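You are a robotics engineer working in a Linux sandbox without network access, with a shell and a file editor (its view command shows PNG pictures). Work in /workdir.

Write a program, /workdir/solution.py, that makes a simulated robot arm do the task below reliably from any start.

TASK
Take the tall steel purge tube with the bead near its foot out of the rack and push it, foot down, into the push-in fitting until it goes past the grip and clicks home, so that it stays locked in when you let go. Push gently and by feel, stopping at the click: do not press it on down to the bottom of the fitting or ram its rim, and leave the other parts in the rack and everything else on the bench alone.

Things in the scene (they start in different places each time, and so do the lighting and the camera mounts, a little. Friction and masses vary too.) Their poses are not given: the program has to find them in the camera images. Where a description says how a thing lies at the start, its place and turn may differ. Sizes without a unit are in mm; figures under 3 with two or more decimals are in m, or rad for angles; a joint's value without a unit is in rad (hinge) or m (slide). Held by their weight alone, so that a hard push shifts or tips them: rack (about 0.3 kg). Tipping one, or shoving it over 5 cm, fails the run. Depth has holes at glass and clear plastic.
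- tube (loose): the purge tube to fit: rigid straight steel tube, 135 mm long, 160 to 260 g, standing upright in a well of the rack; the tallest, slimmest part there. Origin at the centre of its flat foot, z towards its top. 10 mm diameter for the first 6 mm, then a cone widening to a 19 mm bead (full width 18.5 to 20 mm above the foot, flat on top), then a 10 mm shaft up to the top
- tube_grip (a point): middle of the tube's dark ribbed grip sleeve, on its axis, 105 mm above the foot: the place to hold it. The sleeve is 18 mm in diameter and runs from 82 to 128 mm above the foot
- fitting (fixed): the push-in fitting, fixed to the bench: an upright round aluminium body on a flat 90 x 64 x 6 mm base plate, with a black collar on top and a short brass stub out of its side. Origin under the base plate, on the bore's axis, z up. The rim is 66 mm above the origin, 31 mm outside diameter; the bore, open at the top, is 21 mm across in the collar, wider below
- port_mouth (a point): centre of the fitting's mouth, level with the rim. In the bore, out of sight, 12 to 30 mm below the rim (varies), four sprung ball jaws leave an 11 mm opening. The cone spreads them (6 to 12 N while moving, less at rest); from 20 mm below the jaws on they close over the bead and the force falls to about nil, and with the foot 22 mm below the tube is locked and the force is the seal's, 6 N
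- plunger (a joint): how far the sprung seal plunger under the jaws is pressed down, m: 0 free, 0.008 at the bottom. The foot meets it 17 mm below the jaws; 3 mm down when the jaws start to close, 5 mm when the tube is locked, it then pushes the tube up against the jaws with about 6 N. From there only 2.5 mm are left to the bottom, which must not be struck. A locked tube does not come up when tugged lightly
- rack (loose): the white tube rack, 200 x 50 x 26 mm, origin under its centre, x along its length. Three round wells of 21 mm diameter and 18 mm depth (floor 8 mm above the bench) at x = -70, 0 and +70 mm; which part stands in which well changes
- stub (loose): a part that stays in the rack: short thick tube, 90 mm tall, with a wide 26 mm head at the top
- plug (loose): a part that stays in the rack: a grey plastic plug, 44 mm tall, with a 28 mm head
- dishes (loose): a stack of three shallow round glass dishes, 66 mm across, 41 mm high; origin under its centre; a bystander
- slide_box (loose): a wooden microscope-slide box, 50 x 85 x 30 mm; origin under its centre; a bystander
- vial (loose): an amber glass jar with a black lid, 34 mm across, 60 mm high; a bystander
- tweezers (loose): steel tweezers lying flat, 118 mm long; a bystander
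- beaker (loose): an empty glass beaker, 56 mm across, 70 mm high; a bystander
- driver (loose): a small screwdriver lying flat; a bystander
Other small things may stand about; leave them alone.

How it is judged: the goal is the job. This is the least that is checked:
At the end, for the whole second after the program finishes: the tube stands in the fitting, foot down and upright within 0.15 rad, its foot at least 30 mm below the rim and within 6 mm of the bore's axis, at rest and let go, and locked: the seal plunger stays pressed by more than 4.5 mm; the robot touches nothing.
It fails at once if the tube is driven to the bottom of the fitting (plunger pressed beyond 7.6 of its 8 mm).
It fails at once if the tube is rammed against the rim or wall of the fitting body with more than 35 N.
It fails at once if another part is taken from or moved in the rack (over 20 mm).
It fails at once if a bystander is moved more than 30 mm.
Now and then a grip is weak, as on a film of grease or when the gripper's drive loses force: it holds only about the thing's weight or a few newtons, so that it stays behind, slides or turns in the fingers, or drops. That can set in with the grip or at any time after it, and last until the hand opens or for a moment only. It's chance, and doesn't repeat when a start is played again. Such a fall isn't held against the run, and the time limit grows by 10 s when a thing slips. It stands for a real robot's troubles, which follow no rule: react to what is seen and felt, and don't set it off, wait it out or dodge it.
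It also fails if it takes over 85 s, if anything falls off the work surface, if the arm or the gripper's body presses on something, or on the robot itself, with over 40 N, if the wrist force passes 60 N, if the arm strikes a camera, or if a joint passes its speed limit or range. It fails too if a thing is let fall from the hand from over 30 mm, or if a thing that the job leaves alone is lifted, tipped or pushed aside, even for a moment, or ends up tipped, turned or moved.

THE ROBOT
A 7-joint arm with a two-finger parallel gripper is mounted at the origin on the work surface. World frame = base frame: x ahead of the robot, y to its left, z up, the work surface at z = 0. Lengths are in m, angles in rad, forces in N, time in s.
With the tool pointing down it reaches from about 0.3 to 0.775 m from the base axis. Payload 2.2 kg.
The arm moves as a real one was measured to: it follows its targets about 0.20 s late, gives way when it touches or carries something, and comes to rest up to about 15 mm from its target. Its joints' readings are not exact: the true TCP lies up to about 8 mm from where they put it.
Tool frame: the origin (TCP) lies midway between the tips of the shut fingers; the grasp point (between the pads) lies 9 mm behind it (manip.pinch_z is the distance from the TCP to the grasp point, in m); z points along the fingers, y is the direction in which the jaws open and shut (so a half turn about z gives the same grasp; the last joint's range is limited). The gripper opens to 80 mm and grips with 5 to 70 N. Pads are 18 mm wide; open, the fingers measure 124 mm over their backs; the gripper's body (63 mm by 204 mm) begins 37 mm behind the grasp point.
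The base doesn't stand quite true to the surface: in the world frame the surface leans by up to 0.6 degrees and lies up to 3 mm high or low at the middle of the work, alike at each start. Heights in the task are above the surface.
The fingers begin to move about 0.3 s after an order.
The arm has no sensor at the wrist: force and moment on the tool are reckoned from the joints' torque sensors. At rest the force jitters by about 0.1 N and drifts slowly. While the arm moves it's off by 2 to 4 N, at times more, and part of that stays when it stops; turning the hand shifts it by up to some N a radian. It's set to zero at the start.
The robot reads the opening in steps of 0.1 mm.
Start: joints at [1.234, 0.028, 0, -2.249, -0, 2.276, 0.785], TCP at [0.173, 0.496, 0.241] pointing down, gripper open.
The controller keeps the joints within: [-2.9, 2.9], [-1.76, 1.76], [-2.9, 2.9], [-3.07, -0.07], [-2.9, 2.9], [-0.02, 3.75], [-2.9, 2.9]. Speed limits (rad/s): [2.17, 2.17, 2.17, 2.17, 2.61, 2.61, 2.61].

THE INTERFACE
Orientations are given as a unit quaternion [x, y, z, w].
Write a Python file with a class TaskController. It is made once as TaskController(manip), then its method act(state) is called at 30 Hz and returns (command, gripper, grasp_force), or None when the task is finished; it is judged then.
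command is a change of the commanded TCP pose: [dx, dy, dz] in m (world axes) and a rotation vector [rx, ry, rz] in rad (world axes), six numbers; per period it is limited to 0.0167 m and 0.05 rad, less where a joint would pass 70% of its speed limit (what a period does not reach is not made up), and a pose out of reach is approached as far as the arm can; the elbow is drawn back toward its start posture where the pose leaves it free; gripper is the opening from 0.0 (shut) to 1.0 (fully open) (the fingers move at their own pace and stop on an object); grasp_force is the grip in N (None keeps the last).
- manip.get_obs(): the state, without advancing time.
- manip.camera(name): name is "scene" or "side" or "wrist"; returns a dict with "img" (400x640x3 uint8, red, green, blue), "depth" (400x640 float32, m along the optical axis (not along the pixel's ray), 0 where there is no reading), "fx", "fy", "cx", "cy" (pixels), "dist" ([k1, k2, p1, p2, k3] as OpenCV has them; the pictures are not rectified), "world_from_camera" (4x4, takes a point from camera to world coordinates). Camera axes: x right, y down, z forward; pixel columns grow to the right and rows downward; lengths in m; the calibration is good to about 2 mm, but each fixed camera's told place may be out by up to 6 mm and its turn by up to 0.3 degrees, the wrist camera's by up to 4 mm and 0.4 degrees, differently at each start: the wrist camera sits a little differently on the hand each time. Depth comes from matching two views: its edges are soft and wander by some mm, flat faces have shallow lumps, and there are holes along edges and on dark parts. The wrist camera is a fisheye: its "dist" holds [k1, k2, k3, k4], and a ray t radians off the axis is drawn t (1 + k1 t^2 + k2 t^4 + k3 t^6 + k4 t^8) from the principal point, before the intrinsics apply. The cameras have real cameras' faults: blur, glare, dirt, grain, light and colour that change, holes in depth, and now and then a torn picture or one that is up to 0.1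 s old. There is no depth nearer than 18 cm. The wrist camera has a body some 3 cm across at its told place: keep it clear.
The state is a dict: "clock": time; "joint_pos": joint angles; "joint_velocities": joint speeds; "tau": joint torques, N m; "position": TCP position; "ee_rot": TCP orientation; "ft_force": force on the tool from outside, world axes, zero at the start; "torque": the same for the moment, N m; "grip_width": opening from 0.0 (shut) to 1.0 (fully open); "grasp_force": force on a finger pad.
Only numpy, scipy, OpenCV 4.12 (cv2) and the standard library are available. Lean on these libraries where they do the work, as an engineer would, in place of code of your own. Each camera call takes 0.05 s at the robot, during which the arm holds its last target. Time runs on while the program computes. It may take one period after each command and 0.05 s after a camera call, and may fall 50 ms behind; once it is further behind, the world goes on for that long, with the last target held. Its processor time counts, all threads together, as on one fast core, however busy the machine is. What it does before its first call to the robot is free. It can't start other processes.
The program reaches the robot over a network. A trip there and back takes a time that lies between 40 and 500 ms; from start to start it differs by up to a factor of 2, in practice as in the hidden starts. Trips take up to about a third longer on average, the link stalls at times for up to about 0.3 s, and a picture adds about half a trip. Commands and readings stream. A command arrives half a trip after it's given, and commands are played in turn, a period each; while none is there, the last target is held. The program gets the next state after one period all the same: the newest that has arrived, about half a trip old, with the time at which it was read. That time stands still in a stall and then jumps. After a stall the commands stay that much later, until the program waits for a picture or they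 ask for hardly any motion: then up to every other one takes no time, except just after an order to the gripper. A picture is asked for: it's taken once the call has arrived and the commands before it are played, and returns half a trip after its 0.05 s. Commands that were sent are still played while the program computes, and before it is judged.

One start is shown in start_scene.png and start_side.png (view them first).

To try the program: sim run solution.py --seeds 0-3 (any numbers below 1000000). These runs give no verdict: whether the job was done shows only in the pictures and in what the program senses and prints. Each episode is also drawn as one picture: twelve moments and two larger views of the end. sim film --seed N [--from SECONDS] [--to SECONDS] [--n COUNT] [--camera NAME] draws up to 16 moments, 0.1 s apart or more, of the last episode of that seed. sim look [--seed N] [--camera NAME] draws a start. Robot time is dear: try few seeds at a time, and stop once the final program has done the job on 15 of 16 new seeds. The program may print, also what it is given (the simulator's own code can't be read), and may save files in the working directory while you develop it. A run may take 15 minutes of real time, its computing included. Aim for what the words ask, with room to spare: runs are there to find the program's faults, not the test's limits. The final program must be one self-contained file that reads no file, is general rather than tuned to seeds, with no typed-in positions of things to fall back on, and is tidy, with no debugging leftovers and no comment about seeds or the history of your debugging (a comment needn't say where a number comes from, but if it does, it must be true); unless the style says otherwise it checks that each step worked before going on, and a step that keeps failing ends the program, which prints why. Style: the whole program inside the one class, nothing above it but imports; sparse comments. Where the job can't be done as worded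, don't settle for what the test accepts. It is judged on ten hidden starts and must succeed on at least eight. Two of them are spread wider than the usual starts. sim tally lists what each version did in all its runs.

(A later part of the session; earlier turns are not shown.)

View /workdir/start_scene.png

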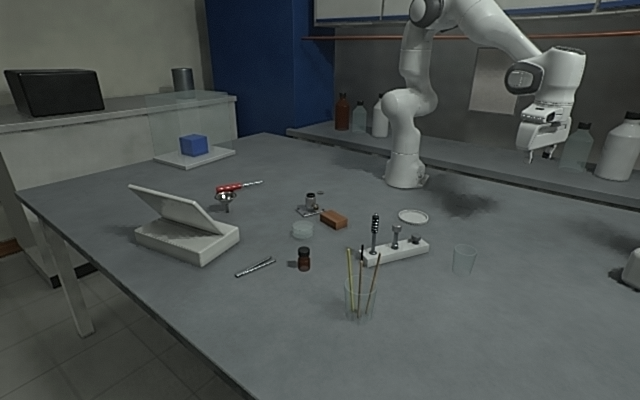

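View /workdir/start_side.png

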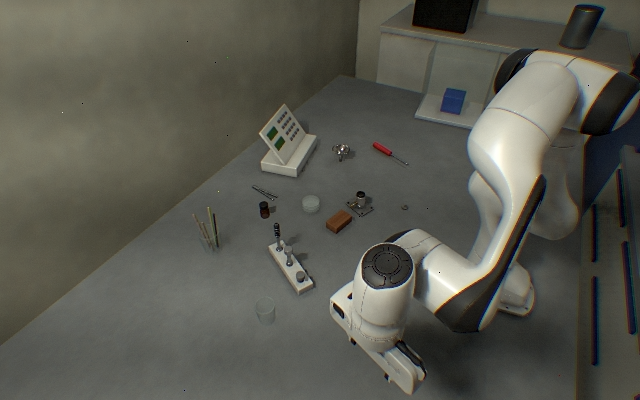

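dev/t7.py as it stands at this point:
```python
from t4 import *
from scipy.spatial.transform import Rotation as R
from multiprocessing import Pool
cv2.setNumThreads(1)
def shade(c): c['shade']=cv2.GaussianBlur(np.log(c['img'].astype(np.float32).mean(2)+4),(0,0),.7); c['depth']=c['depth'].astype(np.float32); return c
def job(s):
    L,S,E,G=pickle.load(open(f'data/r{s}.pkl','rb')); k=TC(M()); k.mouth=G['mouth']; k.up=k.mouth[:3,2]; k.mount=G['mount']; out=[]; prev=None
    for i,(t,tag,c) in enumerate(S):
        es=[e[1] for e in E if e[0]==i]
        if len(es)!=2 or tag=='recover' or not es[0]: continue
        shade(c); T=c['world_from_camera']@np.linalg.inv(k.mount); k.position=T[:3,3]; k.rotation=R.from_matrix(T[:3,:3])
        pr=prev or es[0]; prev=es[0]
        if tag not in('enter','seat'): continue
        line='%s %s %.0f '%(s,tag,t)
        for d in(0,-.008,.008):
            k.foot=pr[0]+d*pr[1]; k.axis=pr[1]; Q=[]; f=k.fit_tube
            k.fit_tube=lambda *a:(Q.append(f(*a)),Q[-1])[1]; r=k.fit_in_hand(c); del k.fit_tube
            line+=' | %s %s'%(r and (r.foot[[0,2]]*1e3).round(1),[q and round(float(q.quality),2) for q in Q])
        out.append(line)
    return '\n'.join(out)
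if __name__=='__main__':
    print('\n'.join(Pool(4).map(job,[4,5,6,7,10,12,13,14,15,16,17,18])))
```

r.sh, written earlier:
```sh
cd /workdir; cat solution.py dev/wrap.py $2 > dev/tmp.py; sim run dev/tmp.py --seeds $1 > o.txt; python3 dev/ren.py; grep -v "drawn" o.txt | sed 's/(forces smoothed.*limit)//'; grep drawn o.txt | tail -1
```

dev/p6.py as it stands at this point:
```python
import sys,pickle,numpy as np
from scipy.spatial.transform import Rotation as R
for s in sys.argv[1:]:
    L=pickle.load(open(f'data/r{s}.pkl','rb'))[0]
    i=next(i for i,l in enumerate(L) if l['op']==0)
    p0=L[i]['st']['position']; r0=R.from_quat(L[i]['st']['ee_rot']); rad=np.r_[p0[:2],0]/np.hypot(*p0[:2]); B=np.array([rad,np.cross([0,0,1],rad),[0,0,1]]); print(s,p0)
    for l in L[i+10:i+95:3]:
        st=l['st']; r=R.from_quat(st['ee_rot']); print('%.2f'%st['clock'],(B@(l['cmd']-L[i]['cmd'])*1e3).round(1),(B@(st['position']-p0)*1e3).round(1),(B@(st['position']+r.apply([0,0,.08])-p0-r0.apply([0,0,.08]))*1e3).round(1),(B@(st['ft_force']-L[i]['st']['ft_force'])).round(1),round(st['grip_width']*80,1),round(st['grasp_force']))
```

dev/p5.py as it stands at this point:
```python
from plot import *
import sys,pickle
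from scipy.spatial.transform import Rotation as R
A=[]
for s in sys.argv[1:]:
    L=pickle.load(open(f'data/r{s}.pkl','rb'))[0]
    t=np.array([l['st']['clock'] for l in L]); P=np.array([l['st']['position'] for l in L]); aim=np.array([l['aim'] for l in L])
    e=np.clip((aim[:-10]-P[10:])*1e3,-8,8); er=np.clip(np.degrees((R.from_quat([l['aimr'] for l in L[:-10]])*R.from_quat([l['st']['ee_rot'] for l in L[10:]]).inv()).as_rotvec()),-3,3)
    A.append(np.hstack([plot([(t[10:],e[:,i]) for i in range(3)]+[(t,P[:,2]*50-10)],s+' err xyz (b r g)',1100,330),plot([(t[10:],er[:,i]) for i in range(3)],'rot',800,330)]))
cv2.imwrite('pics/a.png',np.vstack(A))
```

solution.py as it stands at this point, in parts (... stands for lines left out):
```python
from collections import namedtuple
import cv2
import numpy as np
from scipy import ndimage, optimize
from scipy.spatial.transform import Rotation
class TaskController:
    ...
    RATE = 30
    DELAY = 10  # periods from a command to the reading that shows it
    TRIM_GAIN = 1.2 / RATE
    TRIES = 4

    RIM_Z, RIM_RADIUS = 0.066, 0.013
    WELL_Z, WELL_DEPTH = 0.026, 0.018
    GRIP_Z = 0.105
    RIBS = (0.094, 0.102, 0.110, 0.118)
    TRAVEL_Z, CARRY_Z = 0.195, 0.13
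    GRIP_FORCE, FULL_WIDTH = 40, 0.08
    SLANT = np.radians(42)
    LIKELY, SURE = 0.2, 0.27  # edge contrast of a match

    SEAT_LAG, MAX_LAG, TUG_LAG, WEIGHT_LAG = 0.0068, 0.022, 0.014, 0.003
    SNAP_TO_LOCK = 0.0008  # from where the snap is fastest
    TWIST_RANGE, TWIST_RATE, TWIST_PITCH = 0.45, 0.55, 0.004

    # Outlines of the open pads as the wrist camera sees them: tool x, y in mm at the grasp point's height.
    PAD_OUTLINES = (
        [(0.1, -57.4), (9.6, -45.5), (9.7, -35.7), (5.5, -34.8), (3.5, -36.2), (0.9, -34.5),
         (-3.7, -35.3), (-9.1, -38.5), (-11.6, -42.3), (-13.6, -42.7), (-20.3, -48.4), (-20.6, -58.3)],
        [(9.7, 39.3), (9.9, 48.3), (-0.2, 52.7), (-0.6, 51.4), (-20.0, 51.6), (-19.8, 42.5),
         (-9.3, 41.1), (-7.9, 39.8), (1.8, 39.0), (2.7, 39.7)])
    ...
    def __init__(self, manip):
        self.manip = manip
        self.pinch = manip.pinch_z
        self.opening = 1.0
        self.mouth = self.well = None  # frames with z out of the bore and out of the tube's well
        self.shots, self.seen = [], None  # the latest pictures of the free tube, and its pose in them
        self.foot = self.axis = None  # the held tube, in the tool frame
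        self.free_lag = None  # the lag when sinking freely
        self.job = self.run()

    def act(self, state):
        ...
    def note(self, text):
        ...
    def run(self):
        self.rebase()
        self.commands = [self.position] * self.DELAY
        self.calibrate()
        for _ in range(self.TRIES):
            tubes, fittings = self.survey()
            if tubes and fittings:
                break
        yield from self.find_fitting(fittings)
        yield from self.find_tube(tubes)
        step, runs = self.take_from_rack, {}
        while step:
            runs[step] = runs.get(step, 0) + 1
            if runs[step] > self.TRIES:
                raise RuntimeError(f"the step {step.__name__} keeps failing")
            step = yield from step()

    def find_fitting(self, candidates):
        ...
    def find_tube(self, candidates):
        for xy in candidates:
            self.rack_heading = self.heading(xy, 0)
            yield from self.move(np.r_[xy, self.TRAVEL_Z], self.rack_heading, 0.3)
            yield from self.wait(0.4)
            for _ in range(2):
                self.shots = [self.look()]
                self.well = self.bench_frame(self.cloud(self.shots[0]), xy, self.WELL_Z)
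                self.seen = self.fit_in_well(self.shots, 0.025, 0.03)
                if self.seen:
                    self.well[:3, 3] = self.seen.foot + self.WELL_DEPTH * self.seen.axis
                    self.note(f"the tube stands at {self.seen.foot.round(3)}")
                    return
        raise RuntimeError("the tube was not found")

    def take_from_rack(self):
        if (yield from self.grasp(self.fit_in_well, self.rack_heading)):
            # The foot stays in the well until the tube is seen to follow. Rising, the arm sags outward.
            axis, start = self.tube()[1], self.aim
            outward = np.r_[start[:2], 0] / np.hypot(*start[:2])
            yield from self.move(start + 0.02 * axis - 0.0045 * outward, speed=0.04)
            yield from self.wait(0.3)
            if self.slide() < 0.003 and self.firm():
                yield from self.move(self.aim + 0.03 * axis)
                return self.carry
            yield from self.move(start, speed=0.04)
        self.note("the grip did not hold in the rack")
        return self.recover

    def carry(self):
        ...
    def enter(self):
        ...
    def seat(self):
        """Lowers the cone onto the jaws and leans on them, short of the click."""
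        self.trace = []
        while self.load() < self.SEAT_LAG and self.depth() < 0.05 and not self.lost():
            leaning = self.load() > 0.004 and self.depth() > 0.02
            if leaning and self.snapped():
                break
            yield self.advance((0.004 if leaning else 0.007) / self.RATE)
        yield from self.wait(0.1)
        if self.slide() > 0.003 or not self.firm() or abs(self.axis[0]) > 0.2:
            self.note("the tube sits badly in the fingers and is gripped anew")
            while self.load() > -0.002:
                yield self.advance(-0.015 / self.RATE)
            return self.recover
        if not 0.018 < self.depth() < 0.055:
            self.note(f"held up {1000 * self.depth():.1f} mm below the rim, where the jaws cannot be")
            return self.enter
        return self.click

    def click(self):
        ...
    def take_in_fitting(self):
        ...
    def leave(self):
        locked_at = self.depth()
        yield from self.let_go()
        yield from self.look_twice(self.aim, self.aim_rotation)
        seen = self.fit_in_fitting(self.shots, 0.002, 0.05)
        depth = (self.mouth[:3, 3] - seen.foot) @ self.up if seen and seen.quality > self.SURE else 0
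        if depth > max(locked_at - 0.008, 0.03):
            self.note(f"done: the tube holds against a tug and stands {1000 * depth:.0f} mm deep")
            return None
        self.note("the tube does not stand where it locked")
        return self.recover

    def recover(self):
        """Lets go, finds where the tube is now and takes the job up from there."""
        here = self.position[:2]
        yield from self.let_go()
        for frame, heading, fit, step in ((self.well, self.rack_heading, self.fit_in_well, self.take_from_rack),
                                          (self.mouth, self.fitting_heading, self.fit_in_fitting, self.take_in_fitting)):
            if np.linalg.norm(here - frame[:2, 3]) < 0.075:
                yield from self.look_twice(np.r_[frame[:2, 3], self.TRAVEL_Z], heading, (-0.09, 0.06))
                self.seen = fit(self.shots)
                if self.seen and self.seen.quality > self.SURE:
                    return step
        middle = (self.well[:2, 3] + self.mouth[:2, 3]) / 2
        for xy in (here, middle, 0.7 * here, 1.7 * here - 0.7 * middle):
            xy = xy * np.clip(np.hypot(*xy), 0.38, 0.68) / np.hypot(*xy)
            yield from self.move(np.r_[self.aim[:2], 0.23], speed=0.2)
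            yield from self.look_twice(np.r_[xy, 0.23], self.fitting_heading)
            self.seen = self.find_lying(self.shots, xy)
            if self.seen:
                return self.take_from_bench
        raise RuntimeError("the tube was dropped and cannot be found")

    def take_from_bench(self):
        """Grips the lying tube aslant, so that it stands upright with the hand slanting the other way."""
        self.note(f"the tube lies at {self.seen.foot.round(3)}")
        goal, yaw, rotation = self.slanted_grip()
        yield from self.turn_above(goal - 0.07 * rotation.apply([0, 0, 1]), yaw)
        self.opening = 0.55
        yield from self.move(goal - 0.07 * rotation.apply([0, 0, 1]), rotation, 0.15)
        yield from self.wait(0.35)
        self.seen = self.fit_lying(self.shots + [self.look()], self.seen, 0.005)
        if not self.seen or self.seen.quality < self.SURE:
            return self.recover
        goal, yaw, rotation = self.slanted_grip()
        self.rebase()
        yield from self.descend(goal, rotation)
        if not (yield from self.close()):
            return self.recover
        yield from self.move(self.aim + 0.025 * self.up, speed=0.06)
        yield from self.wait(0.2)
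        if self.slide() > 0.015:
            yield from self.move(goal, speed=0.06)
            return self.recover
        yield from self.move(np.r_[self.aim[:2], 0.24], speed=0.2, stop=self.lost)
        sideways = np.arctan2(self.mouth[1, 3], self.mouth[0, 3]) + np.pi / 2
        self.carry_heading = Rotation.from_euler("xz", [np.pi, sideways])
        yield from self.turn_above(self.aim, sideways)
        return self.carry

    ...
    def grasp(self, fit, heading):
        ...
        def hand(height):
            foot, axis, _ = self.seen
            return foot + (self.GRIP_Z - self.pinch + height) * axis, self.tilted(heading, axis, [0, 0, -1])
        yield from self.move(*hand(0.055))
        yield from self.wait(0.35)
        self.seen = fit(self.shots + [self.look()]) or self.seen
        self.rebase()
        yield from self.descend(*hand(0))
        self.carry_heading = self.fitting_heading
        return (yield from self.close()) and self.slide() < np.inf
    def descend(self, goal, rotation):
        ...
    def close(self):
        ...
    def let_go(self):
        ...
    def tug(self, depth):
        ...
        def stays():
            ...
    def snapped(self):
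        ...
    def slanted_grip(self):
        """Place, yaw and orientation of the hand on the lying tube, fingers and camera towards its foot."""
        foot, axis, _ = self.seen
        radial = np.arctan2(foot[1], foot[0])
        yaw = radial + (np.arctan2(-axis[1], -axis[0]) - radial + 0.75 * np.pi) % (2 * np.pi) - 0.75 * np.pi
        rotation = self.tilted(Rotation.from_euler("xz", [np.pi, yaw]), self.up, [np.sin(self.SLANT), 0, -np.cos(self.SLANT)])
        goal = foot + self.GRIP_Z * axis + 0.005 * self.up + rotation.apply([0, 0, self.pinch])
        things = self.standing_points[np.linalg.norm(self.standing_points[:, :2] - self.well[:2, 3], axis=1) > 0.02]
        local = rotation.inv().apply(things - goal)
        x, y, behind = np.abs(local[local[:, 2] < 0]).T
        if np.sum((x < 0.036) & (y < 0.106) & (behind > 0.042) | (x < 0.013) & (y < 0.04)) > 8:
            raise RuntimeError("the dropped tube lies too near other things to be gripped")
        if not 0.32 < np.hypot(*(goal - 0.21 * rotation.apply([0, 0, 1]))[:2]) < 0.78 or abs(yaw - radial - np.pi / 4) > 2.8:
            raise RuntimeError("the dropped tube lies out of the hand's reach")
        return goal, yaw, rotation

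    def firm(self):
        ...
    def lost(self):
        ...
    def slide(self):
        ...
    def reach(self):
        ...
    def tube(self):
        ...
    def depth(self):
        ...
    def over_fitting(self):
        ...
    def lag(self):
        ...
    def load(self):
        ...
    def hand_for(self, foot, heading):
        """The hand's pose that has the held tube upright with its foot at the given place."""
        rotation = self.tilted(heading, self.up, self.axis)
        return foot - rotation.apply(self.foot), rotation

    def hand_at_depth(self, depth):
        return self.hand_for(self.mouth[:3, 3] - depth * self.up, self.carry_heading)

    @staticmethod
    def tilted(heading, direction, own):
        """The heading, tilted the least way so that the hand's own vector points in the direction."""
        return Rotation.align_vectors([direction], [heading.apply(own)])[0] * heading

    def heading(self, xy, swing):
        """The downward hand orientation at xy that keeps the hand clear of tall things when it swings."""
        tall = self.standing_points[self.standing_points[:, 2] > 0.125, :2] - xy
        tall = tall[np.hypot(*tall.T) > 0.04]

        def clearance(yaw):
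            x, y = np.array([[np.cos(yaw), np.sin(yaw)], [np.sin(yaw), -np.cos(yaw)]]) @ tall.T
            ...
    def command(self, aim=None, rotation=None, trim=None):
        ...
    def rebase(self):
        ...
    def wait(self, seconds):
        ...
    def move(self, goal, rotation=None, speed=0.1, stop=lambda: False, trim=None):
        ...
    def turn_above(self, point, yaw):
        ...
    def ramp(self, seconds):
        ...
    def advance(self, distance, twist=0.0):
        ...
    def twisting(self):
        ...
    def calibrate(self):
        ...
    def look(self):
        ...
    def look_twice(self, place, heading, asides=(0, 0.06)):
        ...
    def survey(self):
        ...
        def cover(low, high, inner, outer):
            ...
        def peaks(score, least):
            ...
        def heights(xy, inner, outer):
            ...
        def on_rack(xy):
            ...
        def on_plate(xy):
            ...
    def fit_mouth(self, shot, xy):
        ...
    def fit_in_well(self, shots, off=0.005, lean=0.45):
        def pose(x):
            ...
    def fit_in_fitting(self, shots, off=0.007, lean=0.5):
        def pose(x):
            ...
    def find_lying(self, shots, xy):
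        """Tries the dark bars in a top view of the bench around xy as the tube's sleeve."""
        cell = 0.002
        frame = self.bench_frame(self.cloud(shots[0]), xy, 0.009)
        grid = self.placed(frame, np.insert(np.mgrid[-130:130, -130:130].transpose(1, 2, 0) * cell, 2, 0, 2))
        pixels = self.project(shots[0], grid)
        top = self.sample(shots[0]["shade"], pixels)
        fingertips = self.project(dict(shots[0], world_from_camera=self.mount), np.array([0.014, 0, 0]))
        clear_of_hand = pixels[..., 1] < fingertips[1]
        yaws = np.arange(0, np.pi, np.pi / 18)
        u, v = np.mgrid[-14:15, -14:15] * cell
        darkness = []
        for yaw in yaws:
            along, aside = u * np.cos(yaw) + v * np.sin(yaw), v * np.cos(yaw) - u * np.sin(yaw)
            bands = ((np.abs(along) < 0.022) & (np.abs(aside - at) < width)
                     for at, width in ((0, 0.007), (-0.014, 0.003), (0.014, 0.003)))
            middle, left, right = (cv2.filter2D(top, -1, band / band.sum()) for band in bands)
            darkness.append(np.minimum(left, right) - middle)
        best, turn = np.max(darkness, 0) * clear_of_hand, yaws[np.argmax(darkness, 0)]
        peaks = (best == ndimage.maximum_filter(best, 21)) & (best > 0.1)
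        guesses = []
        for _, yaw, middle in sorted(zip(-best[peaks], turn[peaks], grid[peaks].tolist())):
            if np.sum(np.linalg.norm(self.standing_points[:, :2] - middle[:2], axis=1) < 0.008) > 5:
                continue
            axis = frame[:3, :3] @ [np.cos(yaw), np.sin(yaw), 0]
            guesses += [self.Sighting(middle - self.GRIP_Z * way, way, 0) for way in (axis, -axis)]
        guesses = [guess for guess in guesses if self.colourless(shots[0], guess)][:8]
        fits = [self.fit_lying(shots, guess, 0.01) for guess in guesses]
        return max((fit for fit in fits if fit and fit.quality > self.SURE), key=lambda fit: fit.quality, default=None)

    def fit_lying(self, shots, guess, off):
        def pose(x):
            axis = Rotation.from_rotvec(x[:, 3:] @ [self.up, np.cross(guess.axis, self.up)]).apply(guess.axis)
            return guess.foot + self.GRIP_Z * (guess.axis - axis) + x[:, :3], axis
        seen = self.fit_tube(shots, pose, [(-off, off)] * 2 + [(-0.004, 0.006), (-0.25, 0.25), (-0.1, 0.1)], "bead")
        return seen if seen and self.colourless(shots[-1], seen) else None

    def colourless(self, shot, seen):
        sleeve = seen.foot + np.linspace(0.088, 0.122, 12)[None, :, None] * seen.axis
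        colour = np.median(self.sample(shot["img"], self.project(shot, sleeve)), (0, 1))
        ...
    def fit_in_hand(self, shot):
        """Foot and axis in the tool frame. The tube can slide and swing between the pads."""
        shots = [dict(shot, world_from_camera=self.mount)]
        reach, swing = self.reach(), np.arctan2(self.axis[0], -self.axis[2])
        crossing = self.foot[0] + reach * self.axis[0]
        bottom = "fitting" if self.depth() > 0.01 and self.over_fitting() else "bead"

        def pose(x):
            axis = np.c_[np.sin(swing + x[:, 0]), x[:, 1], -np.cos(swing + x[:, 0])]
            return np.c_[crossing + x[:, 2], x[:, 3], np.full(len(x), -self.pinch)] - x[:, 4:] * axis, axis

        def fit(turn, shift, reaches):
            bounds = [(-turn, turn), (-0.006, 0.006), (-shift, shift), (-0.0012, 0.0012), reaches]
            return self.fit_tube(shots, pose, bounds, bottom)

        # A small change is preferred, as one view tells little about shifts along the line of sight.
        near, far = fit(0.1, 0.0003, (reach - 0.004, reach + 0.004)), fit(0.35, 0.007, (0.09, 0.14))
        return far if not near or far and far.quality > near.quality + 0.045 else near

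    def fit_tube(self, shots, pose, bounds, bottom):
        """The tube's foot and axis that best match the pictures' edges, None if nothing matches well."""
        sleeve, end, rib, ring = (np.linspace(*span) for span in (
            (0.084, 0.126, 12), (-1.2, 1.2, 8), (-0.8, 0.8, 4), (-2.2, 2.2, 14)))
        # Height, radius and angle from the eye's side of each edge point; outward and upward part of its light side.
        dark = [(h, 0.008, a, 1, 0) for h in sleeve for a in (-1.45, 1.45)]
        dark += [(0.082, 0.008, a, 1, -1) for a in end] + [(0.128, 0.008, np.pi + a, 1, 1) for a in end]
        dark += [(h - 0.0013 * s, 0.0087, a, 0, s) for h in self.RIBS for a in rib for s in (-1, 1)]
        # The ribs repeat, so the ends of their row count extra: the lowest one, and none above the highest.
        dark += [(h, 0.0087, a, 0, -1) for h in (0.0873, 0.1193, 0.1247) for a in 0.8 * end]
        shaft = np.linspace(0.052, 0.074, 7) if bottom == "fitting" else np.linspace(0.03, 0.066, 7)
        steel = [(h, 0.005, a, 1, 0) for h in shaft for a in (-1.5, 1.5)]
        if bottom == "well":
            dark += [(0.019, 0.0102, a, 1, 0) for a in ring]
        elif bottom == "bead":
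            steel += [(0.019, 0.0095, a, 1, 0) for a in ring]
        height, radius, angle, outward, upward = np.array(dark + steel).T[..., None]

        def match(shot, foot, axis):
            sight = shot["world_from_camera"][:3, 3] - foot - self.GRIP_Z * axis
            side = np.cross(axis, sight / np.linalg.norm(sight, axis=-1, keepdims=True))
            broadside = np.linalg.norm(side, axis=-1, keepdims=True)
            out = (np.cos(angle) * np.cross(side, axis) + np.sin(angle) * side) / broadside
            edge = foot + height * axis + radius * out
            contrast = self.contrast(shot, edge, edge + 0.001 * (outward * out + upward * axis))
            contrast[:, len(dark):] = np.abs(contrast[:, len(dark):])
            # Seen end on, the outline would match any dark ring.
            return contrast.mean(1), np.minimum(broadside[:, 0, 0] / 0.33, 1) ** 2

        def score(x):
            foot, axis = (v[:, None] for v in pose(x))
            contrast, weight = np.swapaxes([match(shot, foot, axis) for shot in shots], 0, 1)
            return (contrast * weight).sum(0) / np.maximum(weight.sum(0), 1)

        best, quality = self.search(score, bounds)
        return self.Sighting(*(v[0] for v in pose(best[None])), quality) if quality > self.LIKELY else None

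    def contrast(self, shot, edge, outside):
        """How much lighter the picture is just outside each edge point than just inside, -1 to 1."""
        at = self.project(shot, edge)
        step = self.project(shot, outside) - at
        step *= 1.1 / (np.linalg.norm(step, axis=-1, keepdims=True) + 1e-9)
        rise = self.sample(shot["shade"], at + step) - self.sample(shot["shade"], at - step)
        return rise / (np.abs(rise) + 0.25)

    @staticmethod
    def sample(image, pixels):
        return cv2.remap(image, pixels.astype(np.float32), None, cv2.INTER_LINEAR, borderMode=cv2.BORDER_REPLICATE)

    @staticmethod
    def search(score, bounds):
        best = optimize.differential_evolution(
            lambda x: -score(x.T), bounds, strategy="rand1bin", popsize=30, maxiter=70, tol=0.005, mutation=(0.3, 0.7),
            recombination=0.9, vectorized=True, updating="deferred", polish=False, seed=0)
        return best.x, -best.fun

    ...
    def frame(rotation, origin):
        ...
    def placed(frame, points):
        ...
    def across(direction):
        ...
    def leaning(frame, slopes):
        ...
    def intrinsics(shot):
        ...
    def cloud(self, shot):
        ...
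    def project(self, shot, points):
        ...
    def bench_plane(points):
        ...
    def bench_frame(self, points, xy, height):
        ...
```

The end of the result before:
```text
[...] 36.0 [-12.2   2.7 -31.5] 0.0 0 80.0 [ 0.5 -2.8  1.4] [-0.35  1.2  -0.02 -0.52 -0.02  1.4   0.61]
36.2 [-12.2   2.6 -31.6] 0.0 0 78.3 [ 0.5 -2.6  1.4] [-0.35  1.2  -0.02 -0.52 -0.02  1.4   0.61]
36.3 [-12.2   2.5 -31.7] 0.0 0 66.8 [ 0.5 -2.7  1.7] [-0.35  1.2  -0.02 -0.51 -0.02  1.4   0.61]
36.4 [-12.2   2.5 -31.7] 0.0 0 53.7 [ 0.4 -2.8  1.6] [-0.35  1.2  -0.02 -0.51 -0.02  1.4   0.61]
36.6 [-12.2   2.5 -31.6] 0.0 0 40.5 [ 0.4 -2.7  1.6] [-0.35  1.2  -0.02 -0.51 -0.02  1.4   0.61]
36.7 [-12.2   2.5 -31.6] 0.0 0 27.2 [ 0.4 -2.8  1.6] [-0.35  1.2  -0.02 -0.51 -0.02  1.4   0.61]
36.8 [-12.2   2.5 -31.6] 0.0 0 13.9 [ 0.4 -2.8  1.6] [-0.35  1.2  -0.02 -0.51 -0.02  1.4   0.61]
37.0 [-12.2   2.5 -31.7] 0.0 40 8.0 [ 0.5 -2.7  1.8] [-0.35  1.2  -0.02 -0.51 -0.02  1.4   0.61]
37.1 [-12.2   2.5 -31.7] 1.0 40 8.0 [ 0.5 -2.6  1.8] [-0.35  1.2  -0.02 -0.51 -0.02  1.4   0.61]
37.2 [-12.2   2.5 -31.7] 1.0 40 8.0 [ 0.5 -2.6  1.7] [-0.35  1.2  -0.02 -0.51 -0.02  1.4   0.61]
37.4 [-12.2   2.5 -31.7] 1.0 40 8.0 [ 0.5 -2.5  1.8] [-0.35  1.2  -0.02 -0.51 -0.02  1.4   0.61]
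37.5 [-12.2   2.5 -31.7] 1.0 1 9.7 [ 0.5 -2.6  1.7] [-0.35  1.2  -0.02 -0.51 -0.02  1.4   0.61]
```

```bash
cd /workdir; python3 - <<'E'
s=open('solution.py').read()
def rep(a,b,n=1):
    global s
    assert s.count(a)==n,(s.count(a),a); s=s.replace(a,b)
rep('''            foot, axis, _ = self.seen
            return foot + (self.GRIP_Z - self.pinch + height) * axis, self.tilted(heading, axis, [0, 0, -1])
''','''            foot, axis, _ = self.seen
            grip = foot + self.GRIP_Z * axis
            # The hand leans outward with the tube only as far as the wrist can reach.
            outward = self.outward(grip)
            excess = ((grip + self.WRIST_BACK * axis) @ outward - self.WRIST_REACH) / self.WRIST_BACK
            back = axis - max(min(excess, axis @ outward), 0) * outward
            back /= np.linalg.norm(back)
            return grip + (height - self.pinch) * back, self.tilted(heading, back, [0, 0, -1])
''')
rep('''            outward = np.r_[start[:2], 0] / np.hypot(*start[:2])
            yield from self.move(start + 0.02 * axis - 0.0045 * outward, speed=0.04)''','''            yield from self.move(start + 0.02 * axis - 0.0045 * self.outward(start), speed=0.04)''')
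rep("    @staticmethod\n    def across(",'''    @staticmethod
    def outward(point):
        return np.r_[point[:2], 0] / np.hypot(*point[:2])

    @staticmethod
    def across(''')
rep("    SLANT = np.radians(42)\n","    WRIST_BACK, WRIST_REACH = 0.21, 0.75\n    SLANT = np.radians(42)\n")
rep('''        if not 0.32 < np.hypot(*(goal - 0.21 * rotation.apply([0, 0, 1]))[:2]) < 0.78 or abs(yaw - radial - np.pi / 4) > 2.8:''','''        wrist = goal - rotation.apply([0, 0, self.WRIST_BACK])
        if not 0.32 < np.hypot(*wrist[:2]) < self.WRIST_REACH or abs(yaw - radial - np.pi / 4) > 2.8:''')
rep('''        rotation = self.tilted(Rotation.from_euler("xz", [np.pi, yaw]), self.up, [np.sin(self.SLANT), 0, -np.cos(self.SLANT)])
''','''        heading = Rotation.from_euler("xz", [np.pi, yaw])
        rotation = self.tilted(heading, self.up, [np.sin(self.SLANT), 0, -np.cos(self.SLANT)])
''')
rep("abs(self.axis[0]) > 0.2:","abs(self.axis[0]) > 0.4:")
rep("(0.09, 0.14)","(0.075, 0.14)")
rep("                if self.seen and self.seen.quality > self.SURE:\n                    return step","                if self.seen:\n                    return step")
rep("if seen and seen.quality > self.SURE else 0","if seen else 0")
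rep("        self.free_lag = None  # the lag when sinking freely\n","        self.free_lag = None  # the lag when sinking freely\n        self.followed = False  # whether the tube came along in the last failed tug\n")
open('solution.py','w').write(s)
E
cat > dev/hrack.py <<'E'
def hook(s):
    if not hasattr(s,'weak') and s.tag=='take_from_rack' and s.state['grasp_force']>30 and s.aim[2]>s.position[2]+.012: s.weak=True
    if getattr(s,'weak',False):
        if s.opening>.5: s.weak=False
        else: return (.225,5)
TaskController.hook=hook
E
bash dev/r.sh 14,19 dev/hrack.py; bash dev/r.sh 15 dev/hseat.py; bash dev/r.sh 20 dev/drop.py
```

```text
seed 14: ran (49.5 s, 1.55 s of it while the program computed)
  peaks : {'wrist_N': 4.68, 'joint_speed': 0.3}
  printed:
       [0.0 find_fitting]  3.2 s  the fitting's mouth is at [0.636 0.116 0.072]
       [3.2 find_tube]  5.4 s  the tube stands at [ 0.437 -0.318  0.014]
       [5.4 take_from_rack] slide 1.1 slide 11.3 12.6 s  the grip did not hold in the rack
       [12.6 recover]   [16.4 take_from_rack] slide 0.4 slide 0.6   [23.8 carry]   [26.2 enter] slide 0.3   [32.1 seat] slide 0.1   [36.6 click] 42.1 s  click: lock at 41.3 mm, foot at 41.6 mm
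       [44.1 leave] 47.6 s  done: the tube holds against a tug and stands 42 mm deep
       [47.6 ]/workdir/data/r_220992050667.pkl
seed 19: ran (45.55 s, 1.39 s of it while the program computed)
  peaks : {'wrist_N': 4.83, 'joint_speed': 0.35}
  printed:
       [0.0 find_fitting]  2.6 s  the fitting's mouth is at [0.544 0.145 0.072]
       [2.6 find_tube]  4.5 s  the tube stands at [ 0.658 -0.217  0.016]
       [4.5 take_from_rack] slide 1.1 slide 0.3 11.1 s  the grip did not hold in the rack
       [11.1 recover]   [14.9 take_from_rack] slide 1.6 slide 0.5   [21.9 carry]   [23.9 enter] slide 0.7   [29.6 seat] slide 0.4   [33.9 click] 38.5 s  click: lock at 37.8 mm, foot at 38.3 mm
       [40.5 leave] 43.8 s  done: the tube holds against a tug and stands 40 mm deep
       [43.8 ]/workdir/data/r_220984123850.pkl
2 run
seed 19 drawn, picture: /workdir/pics/film_65_19.png
seed 15: ran (55.65 s, 2.27 s of it while the program computed)
  peaks : {'wrist_N': 5.74, 'joint_speed': 0.41}
  printed:
       [0.0 find_fitting]  4.0 s  the fitting's mouth is at [ 0.646 -0.252  0.074]
       [4.0 find_tube]  6.3 s  the tube stands at [0.648 0.232 0.015]
       [6.3 take_from_rack] slide 1.2 slide 0.5   [13.4 carry]   [15.8 enter] slide 0.5   [21.6 seat] slide inf 26.3 s  the tube sits badly in the fingers and is gripped anew
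       [27.1 recover]   [31.0 take_in_fitting] slide 7.1 slide 0.7 39.9 s  the tube came up with a tug
       [41.8 seat] slide 0.2   [43.2 click] 48.3 s  click: lock at 50.7 mm, foot at 51.1 mm
       [50.2 leave] 53.8 s  done: the tube holds against a tug and stands 44 mm deep
       [53.8 ]/workdir/data/r_221152001886.pkl
1 run
seed 15 drawn, picture: /workdir/pics/film_66_15.png
seed 20: ran (84.56 s, 6.63 s of it while the program computed)
  peaks : {'wrist_N': 11.35, 'joint_speed': 0.71}
  printed:
       [0.0 find_fitting]  2.6 s  the fitting's mouth is at [0.491 0.211 0.071]
       [2.6 find_tube]  5.2 s  the tube stands at [ 0.562 -0.377  0.016]
       [5.2 take_from_rack] slide 0.3 slide 0.5   [12.1 carry]   [14.2 recover] 18.2 s  the tube lies at [ 0.567 -0.178  0.023]
       [18.2 take_from_bench] slide 15.9   [28.8 recover] 35.4 s  the tube lies at [ 0.577 -0.018  0.002]
       [35.4 take_from_bench]   [45.7 recover] 51.8 s  the tube lies at [ 0.583 -0.018  0.001]
       [51.8 take_from_bench]   [56.0 recover] 62.0 s  the tube lies at [ 0.575 -0.172  0.002]
       [62.0 take_from_bench] slide 1.6   [79.2 carry]   [81.8 enter] slide 7.8/workdir/data/r_221346550471.pkl
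1 run
seed 20 drawn, picture: /workdir/pics/film_67_20.png
```

```bash
cd /workdir; python3 - <<'E'
s=open('solution.py').read()
def rep(a,b,n=1):
    global s
    assert s.count(a)==n,(s.count(a),a); s=s.replace(a,b)
rep('''        seen = self.fit_tube(shots, pose, [(-off, off)] * 2 + [(-0.004, 0.006), (-0.25, 0.25), (-0.1, 0.1)], "bead")
''','''        seen = self.fit_tube(shots, pose, [(-0.018, 0.018), (-0.006, 0.006), (-0.002, 0.002), (-0.2, 0.2)], "bench")
''')
rep('''    def fit_lying(self, shots, guess, off):
        def pose(x):
            axis = Rotation.from_rotvec(x[:, 3:] @ [self.up, np.cross(guess.axis, self.up)]).apply(guess.axis)
            return guess.foot + self.GRIP_Z * (guess.axis - axis) + x[:, :3], axis
''','''    def fit_lying(self, shots, guess):
        def pose(x):
            axis = Rotation.from_rotvec(np.outer(x[:, 3], self.up)).apply(guess.axis)
            shift = x[:, :3] @ [guess.axis, np.cross(guess.axis, self.up), self.up]
            return guess.foot + self.GRIP_Z * (guess.axis - axis) + shift, axis
''')
rep("self.fit_lying(shots, guess, 0.01)","self.fit_lying(shots, guess)")
rep("self.seen, 0.005)","self.seen)")
rep('''        shaft = np.linspace(0.052, 0.074, 7) if bottom == "fitting" else np.linspace(0.03, 0.066, 7)
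''','''        shaft = np.linspace(*{"fitting": (0.052, 0.074, 7), "bench": (0.024, 0.078, 22)}.get(bottom, (0.03, 0.066, 7)))
''')
rep('''        elif bottom == "bead":''','''        elif bottom == "bench":
            steel += [(h, 0.005 + 0.36 * max(h - 0.006, 0), a, 1, 0) for h in np.linspace(0.001, 0.019, 8) for a in (-1.5, 1.5)]
        elif bottom == "bead":''')
rep('''            steel += [(h, 0.005 + 0.36 * max(h - 0.006, 0), a, 1, 0) for h in np.linspace(0.001, 0.019, 8) for a in (-1.5, 1.5)]
''','''            cone = np.linspace(0.001, 0.019, 8)
            steel += [(h, np.interp(h, (0.006, 0.0185), (0.005, 0.0095)), a, 1, 0) for h in cone for a in (-1.5, 1.5)]
''')
open('solution.py','w').write(s)
E
cat > dev/t13.py <<'E'
from t7 import *
def job(a):
    s,n=a
    L,S,E,G=pickle.load(open(f'data/r{s}.pkl','rb')); k=TC(M()); k.mouth=G['mouth']; k.up=k.mouth[:3,2]; k.standing_points=np.zeros((1,3)); k.mount=G['mount']
    I=[i for i in range(2,len(S)) if S[i][1]=='take_from_bench' and S[i-1][1]=='recover']; i=I[n]
    sh=[shade(S[j][2]) for j in(i-2,i-1,i)]; Q=[]; f=k.fit_lying
    k.fit_lying=lambda *a:(Q.append(f(*a)),Q[-1])[1]
    r=k.find_lying(sh[:2],(sh[0]['world_from_camera']@np.linalg.inv(G['mount']))[:2,3]); r2=r and k.fit_lying(sh,r)
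    m=np.array([300,215]); im=cv2.normalize(crop(sh[2]['img'][...,::-1],m,120,200,3),None,0,255,cv2.NORM_MINMAX)
    for x,col in((r,(0,0,255)),(r2,(0,255,0))):
        if x: overlay(k,sh[2],x[0],x[1],col,im,m,120,200,3)
    return (s,n,[q and round(float(q.quality),2) for q in Q],r2 and r2.foot.round(3)),im
R_=Pool(4).map(job,[(8,0),(11,0),(20,0),(20,1),(20,2),(20,3),(21,0),(21,1),(21,2),(8,0)])
for r,im in R_: print(r)
cv2.imwrite('pics/a.png',np.vstack([np.hstack([im for r,im in R_[i:i+5]]) for i in(0,5)]))
E
OMP_NUM_THREADS=1 OPENBLAS_NUM_THREADS=1 python3 dev/t13.py
```

View /workdir/pics/a.png

```text
(8, 0, [0.24, 0.45, 0.25, 0.26, None, None, None, None, 0.34], array([0.513, 0.069, 0.009]))
(11, 0, [0.26, 0.39, None, None, None, None, None, None, 0.37], array([ 0.541, -0.057,  0.013]))
(20, 0, [0.39, 0.26, 0.21, 0.28, 0.22, 0.34, None, None, 0.43], array([ 0.567, -0.162,  0.013]))
(20, 1, [0.35, 0.29, 0.25, 0.35, 0.25, 0.29, None, None, 0.32], array([ 0.58 , -0.036,  0.012]))
(20, 2, [0.23, 0.35, 0.32, 0.33, 0.21, 0.25, None, 0.3, 0.31], array([ 0.585, -0.035,  0.014]))
(20, 3, [None, 0.3, 0.25, 0.35, 0.3, 0.3, 0.4, 0.24, 0.4], array([ 0.578, -0.157,  0.012]))
(21, 0, [0.24, None, 0.43, 0.26, 0.22, None, None, None, 0.38], array([ 0.66 , -0.193,  0.016]))
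(21, 1, [0.26, None, None, None, 0.39, 0.27, 0.25, 0.26, 0.35], array([ 0.657, -0.186,  0.014]))
(21, 2, [None, None, 0.25, None, None, None, 0.4, 0.25, 0.34], array([ 0.663, -0.202,  0.015]))
(8, 0, [0.24, 0.45, 0.25, 0.26, None, None, None, None, 0.34], array([0.513, 0.069, 0.009]))
```

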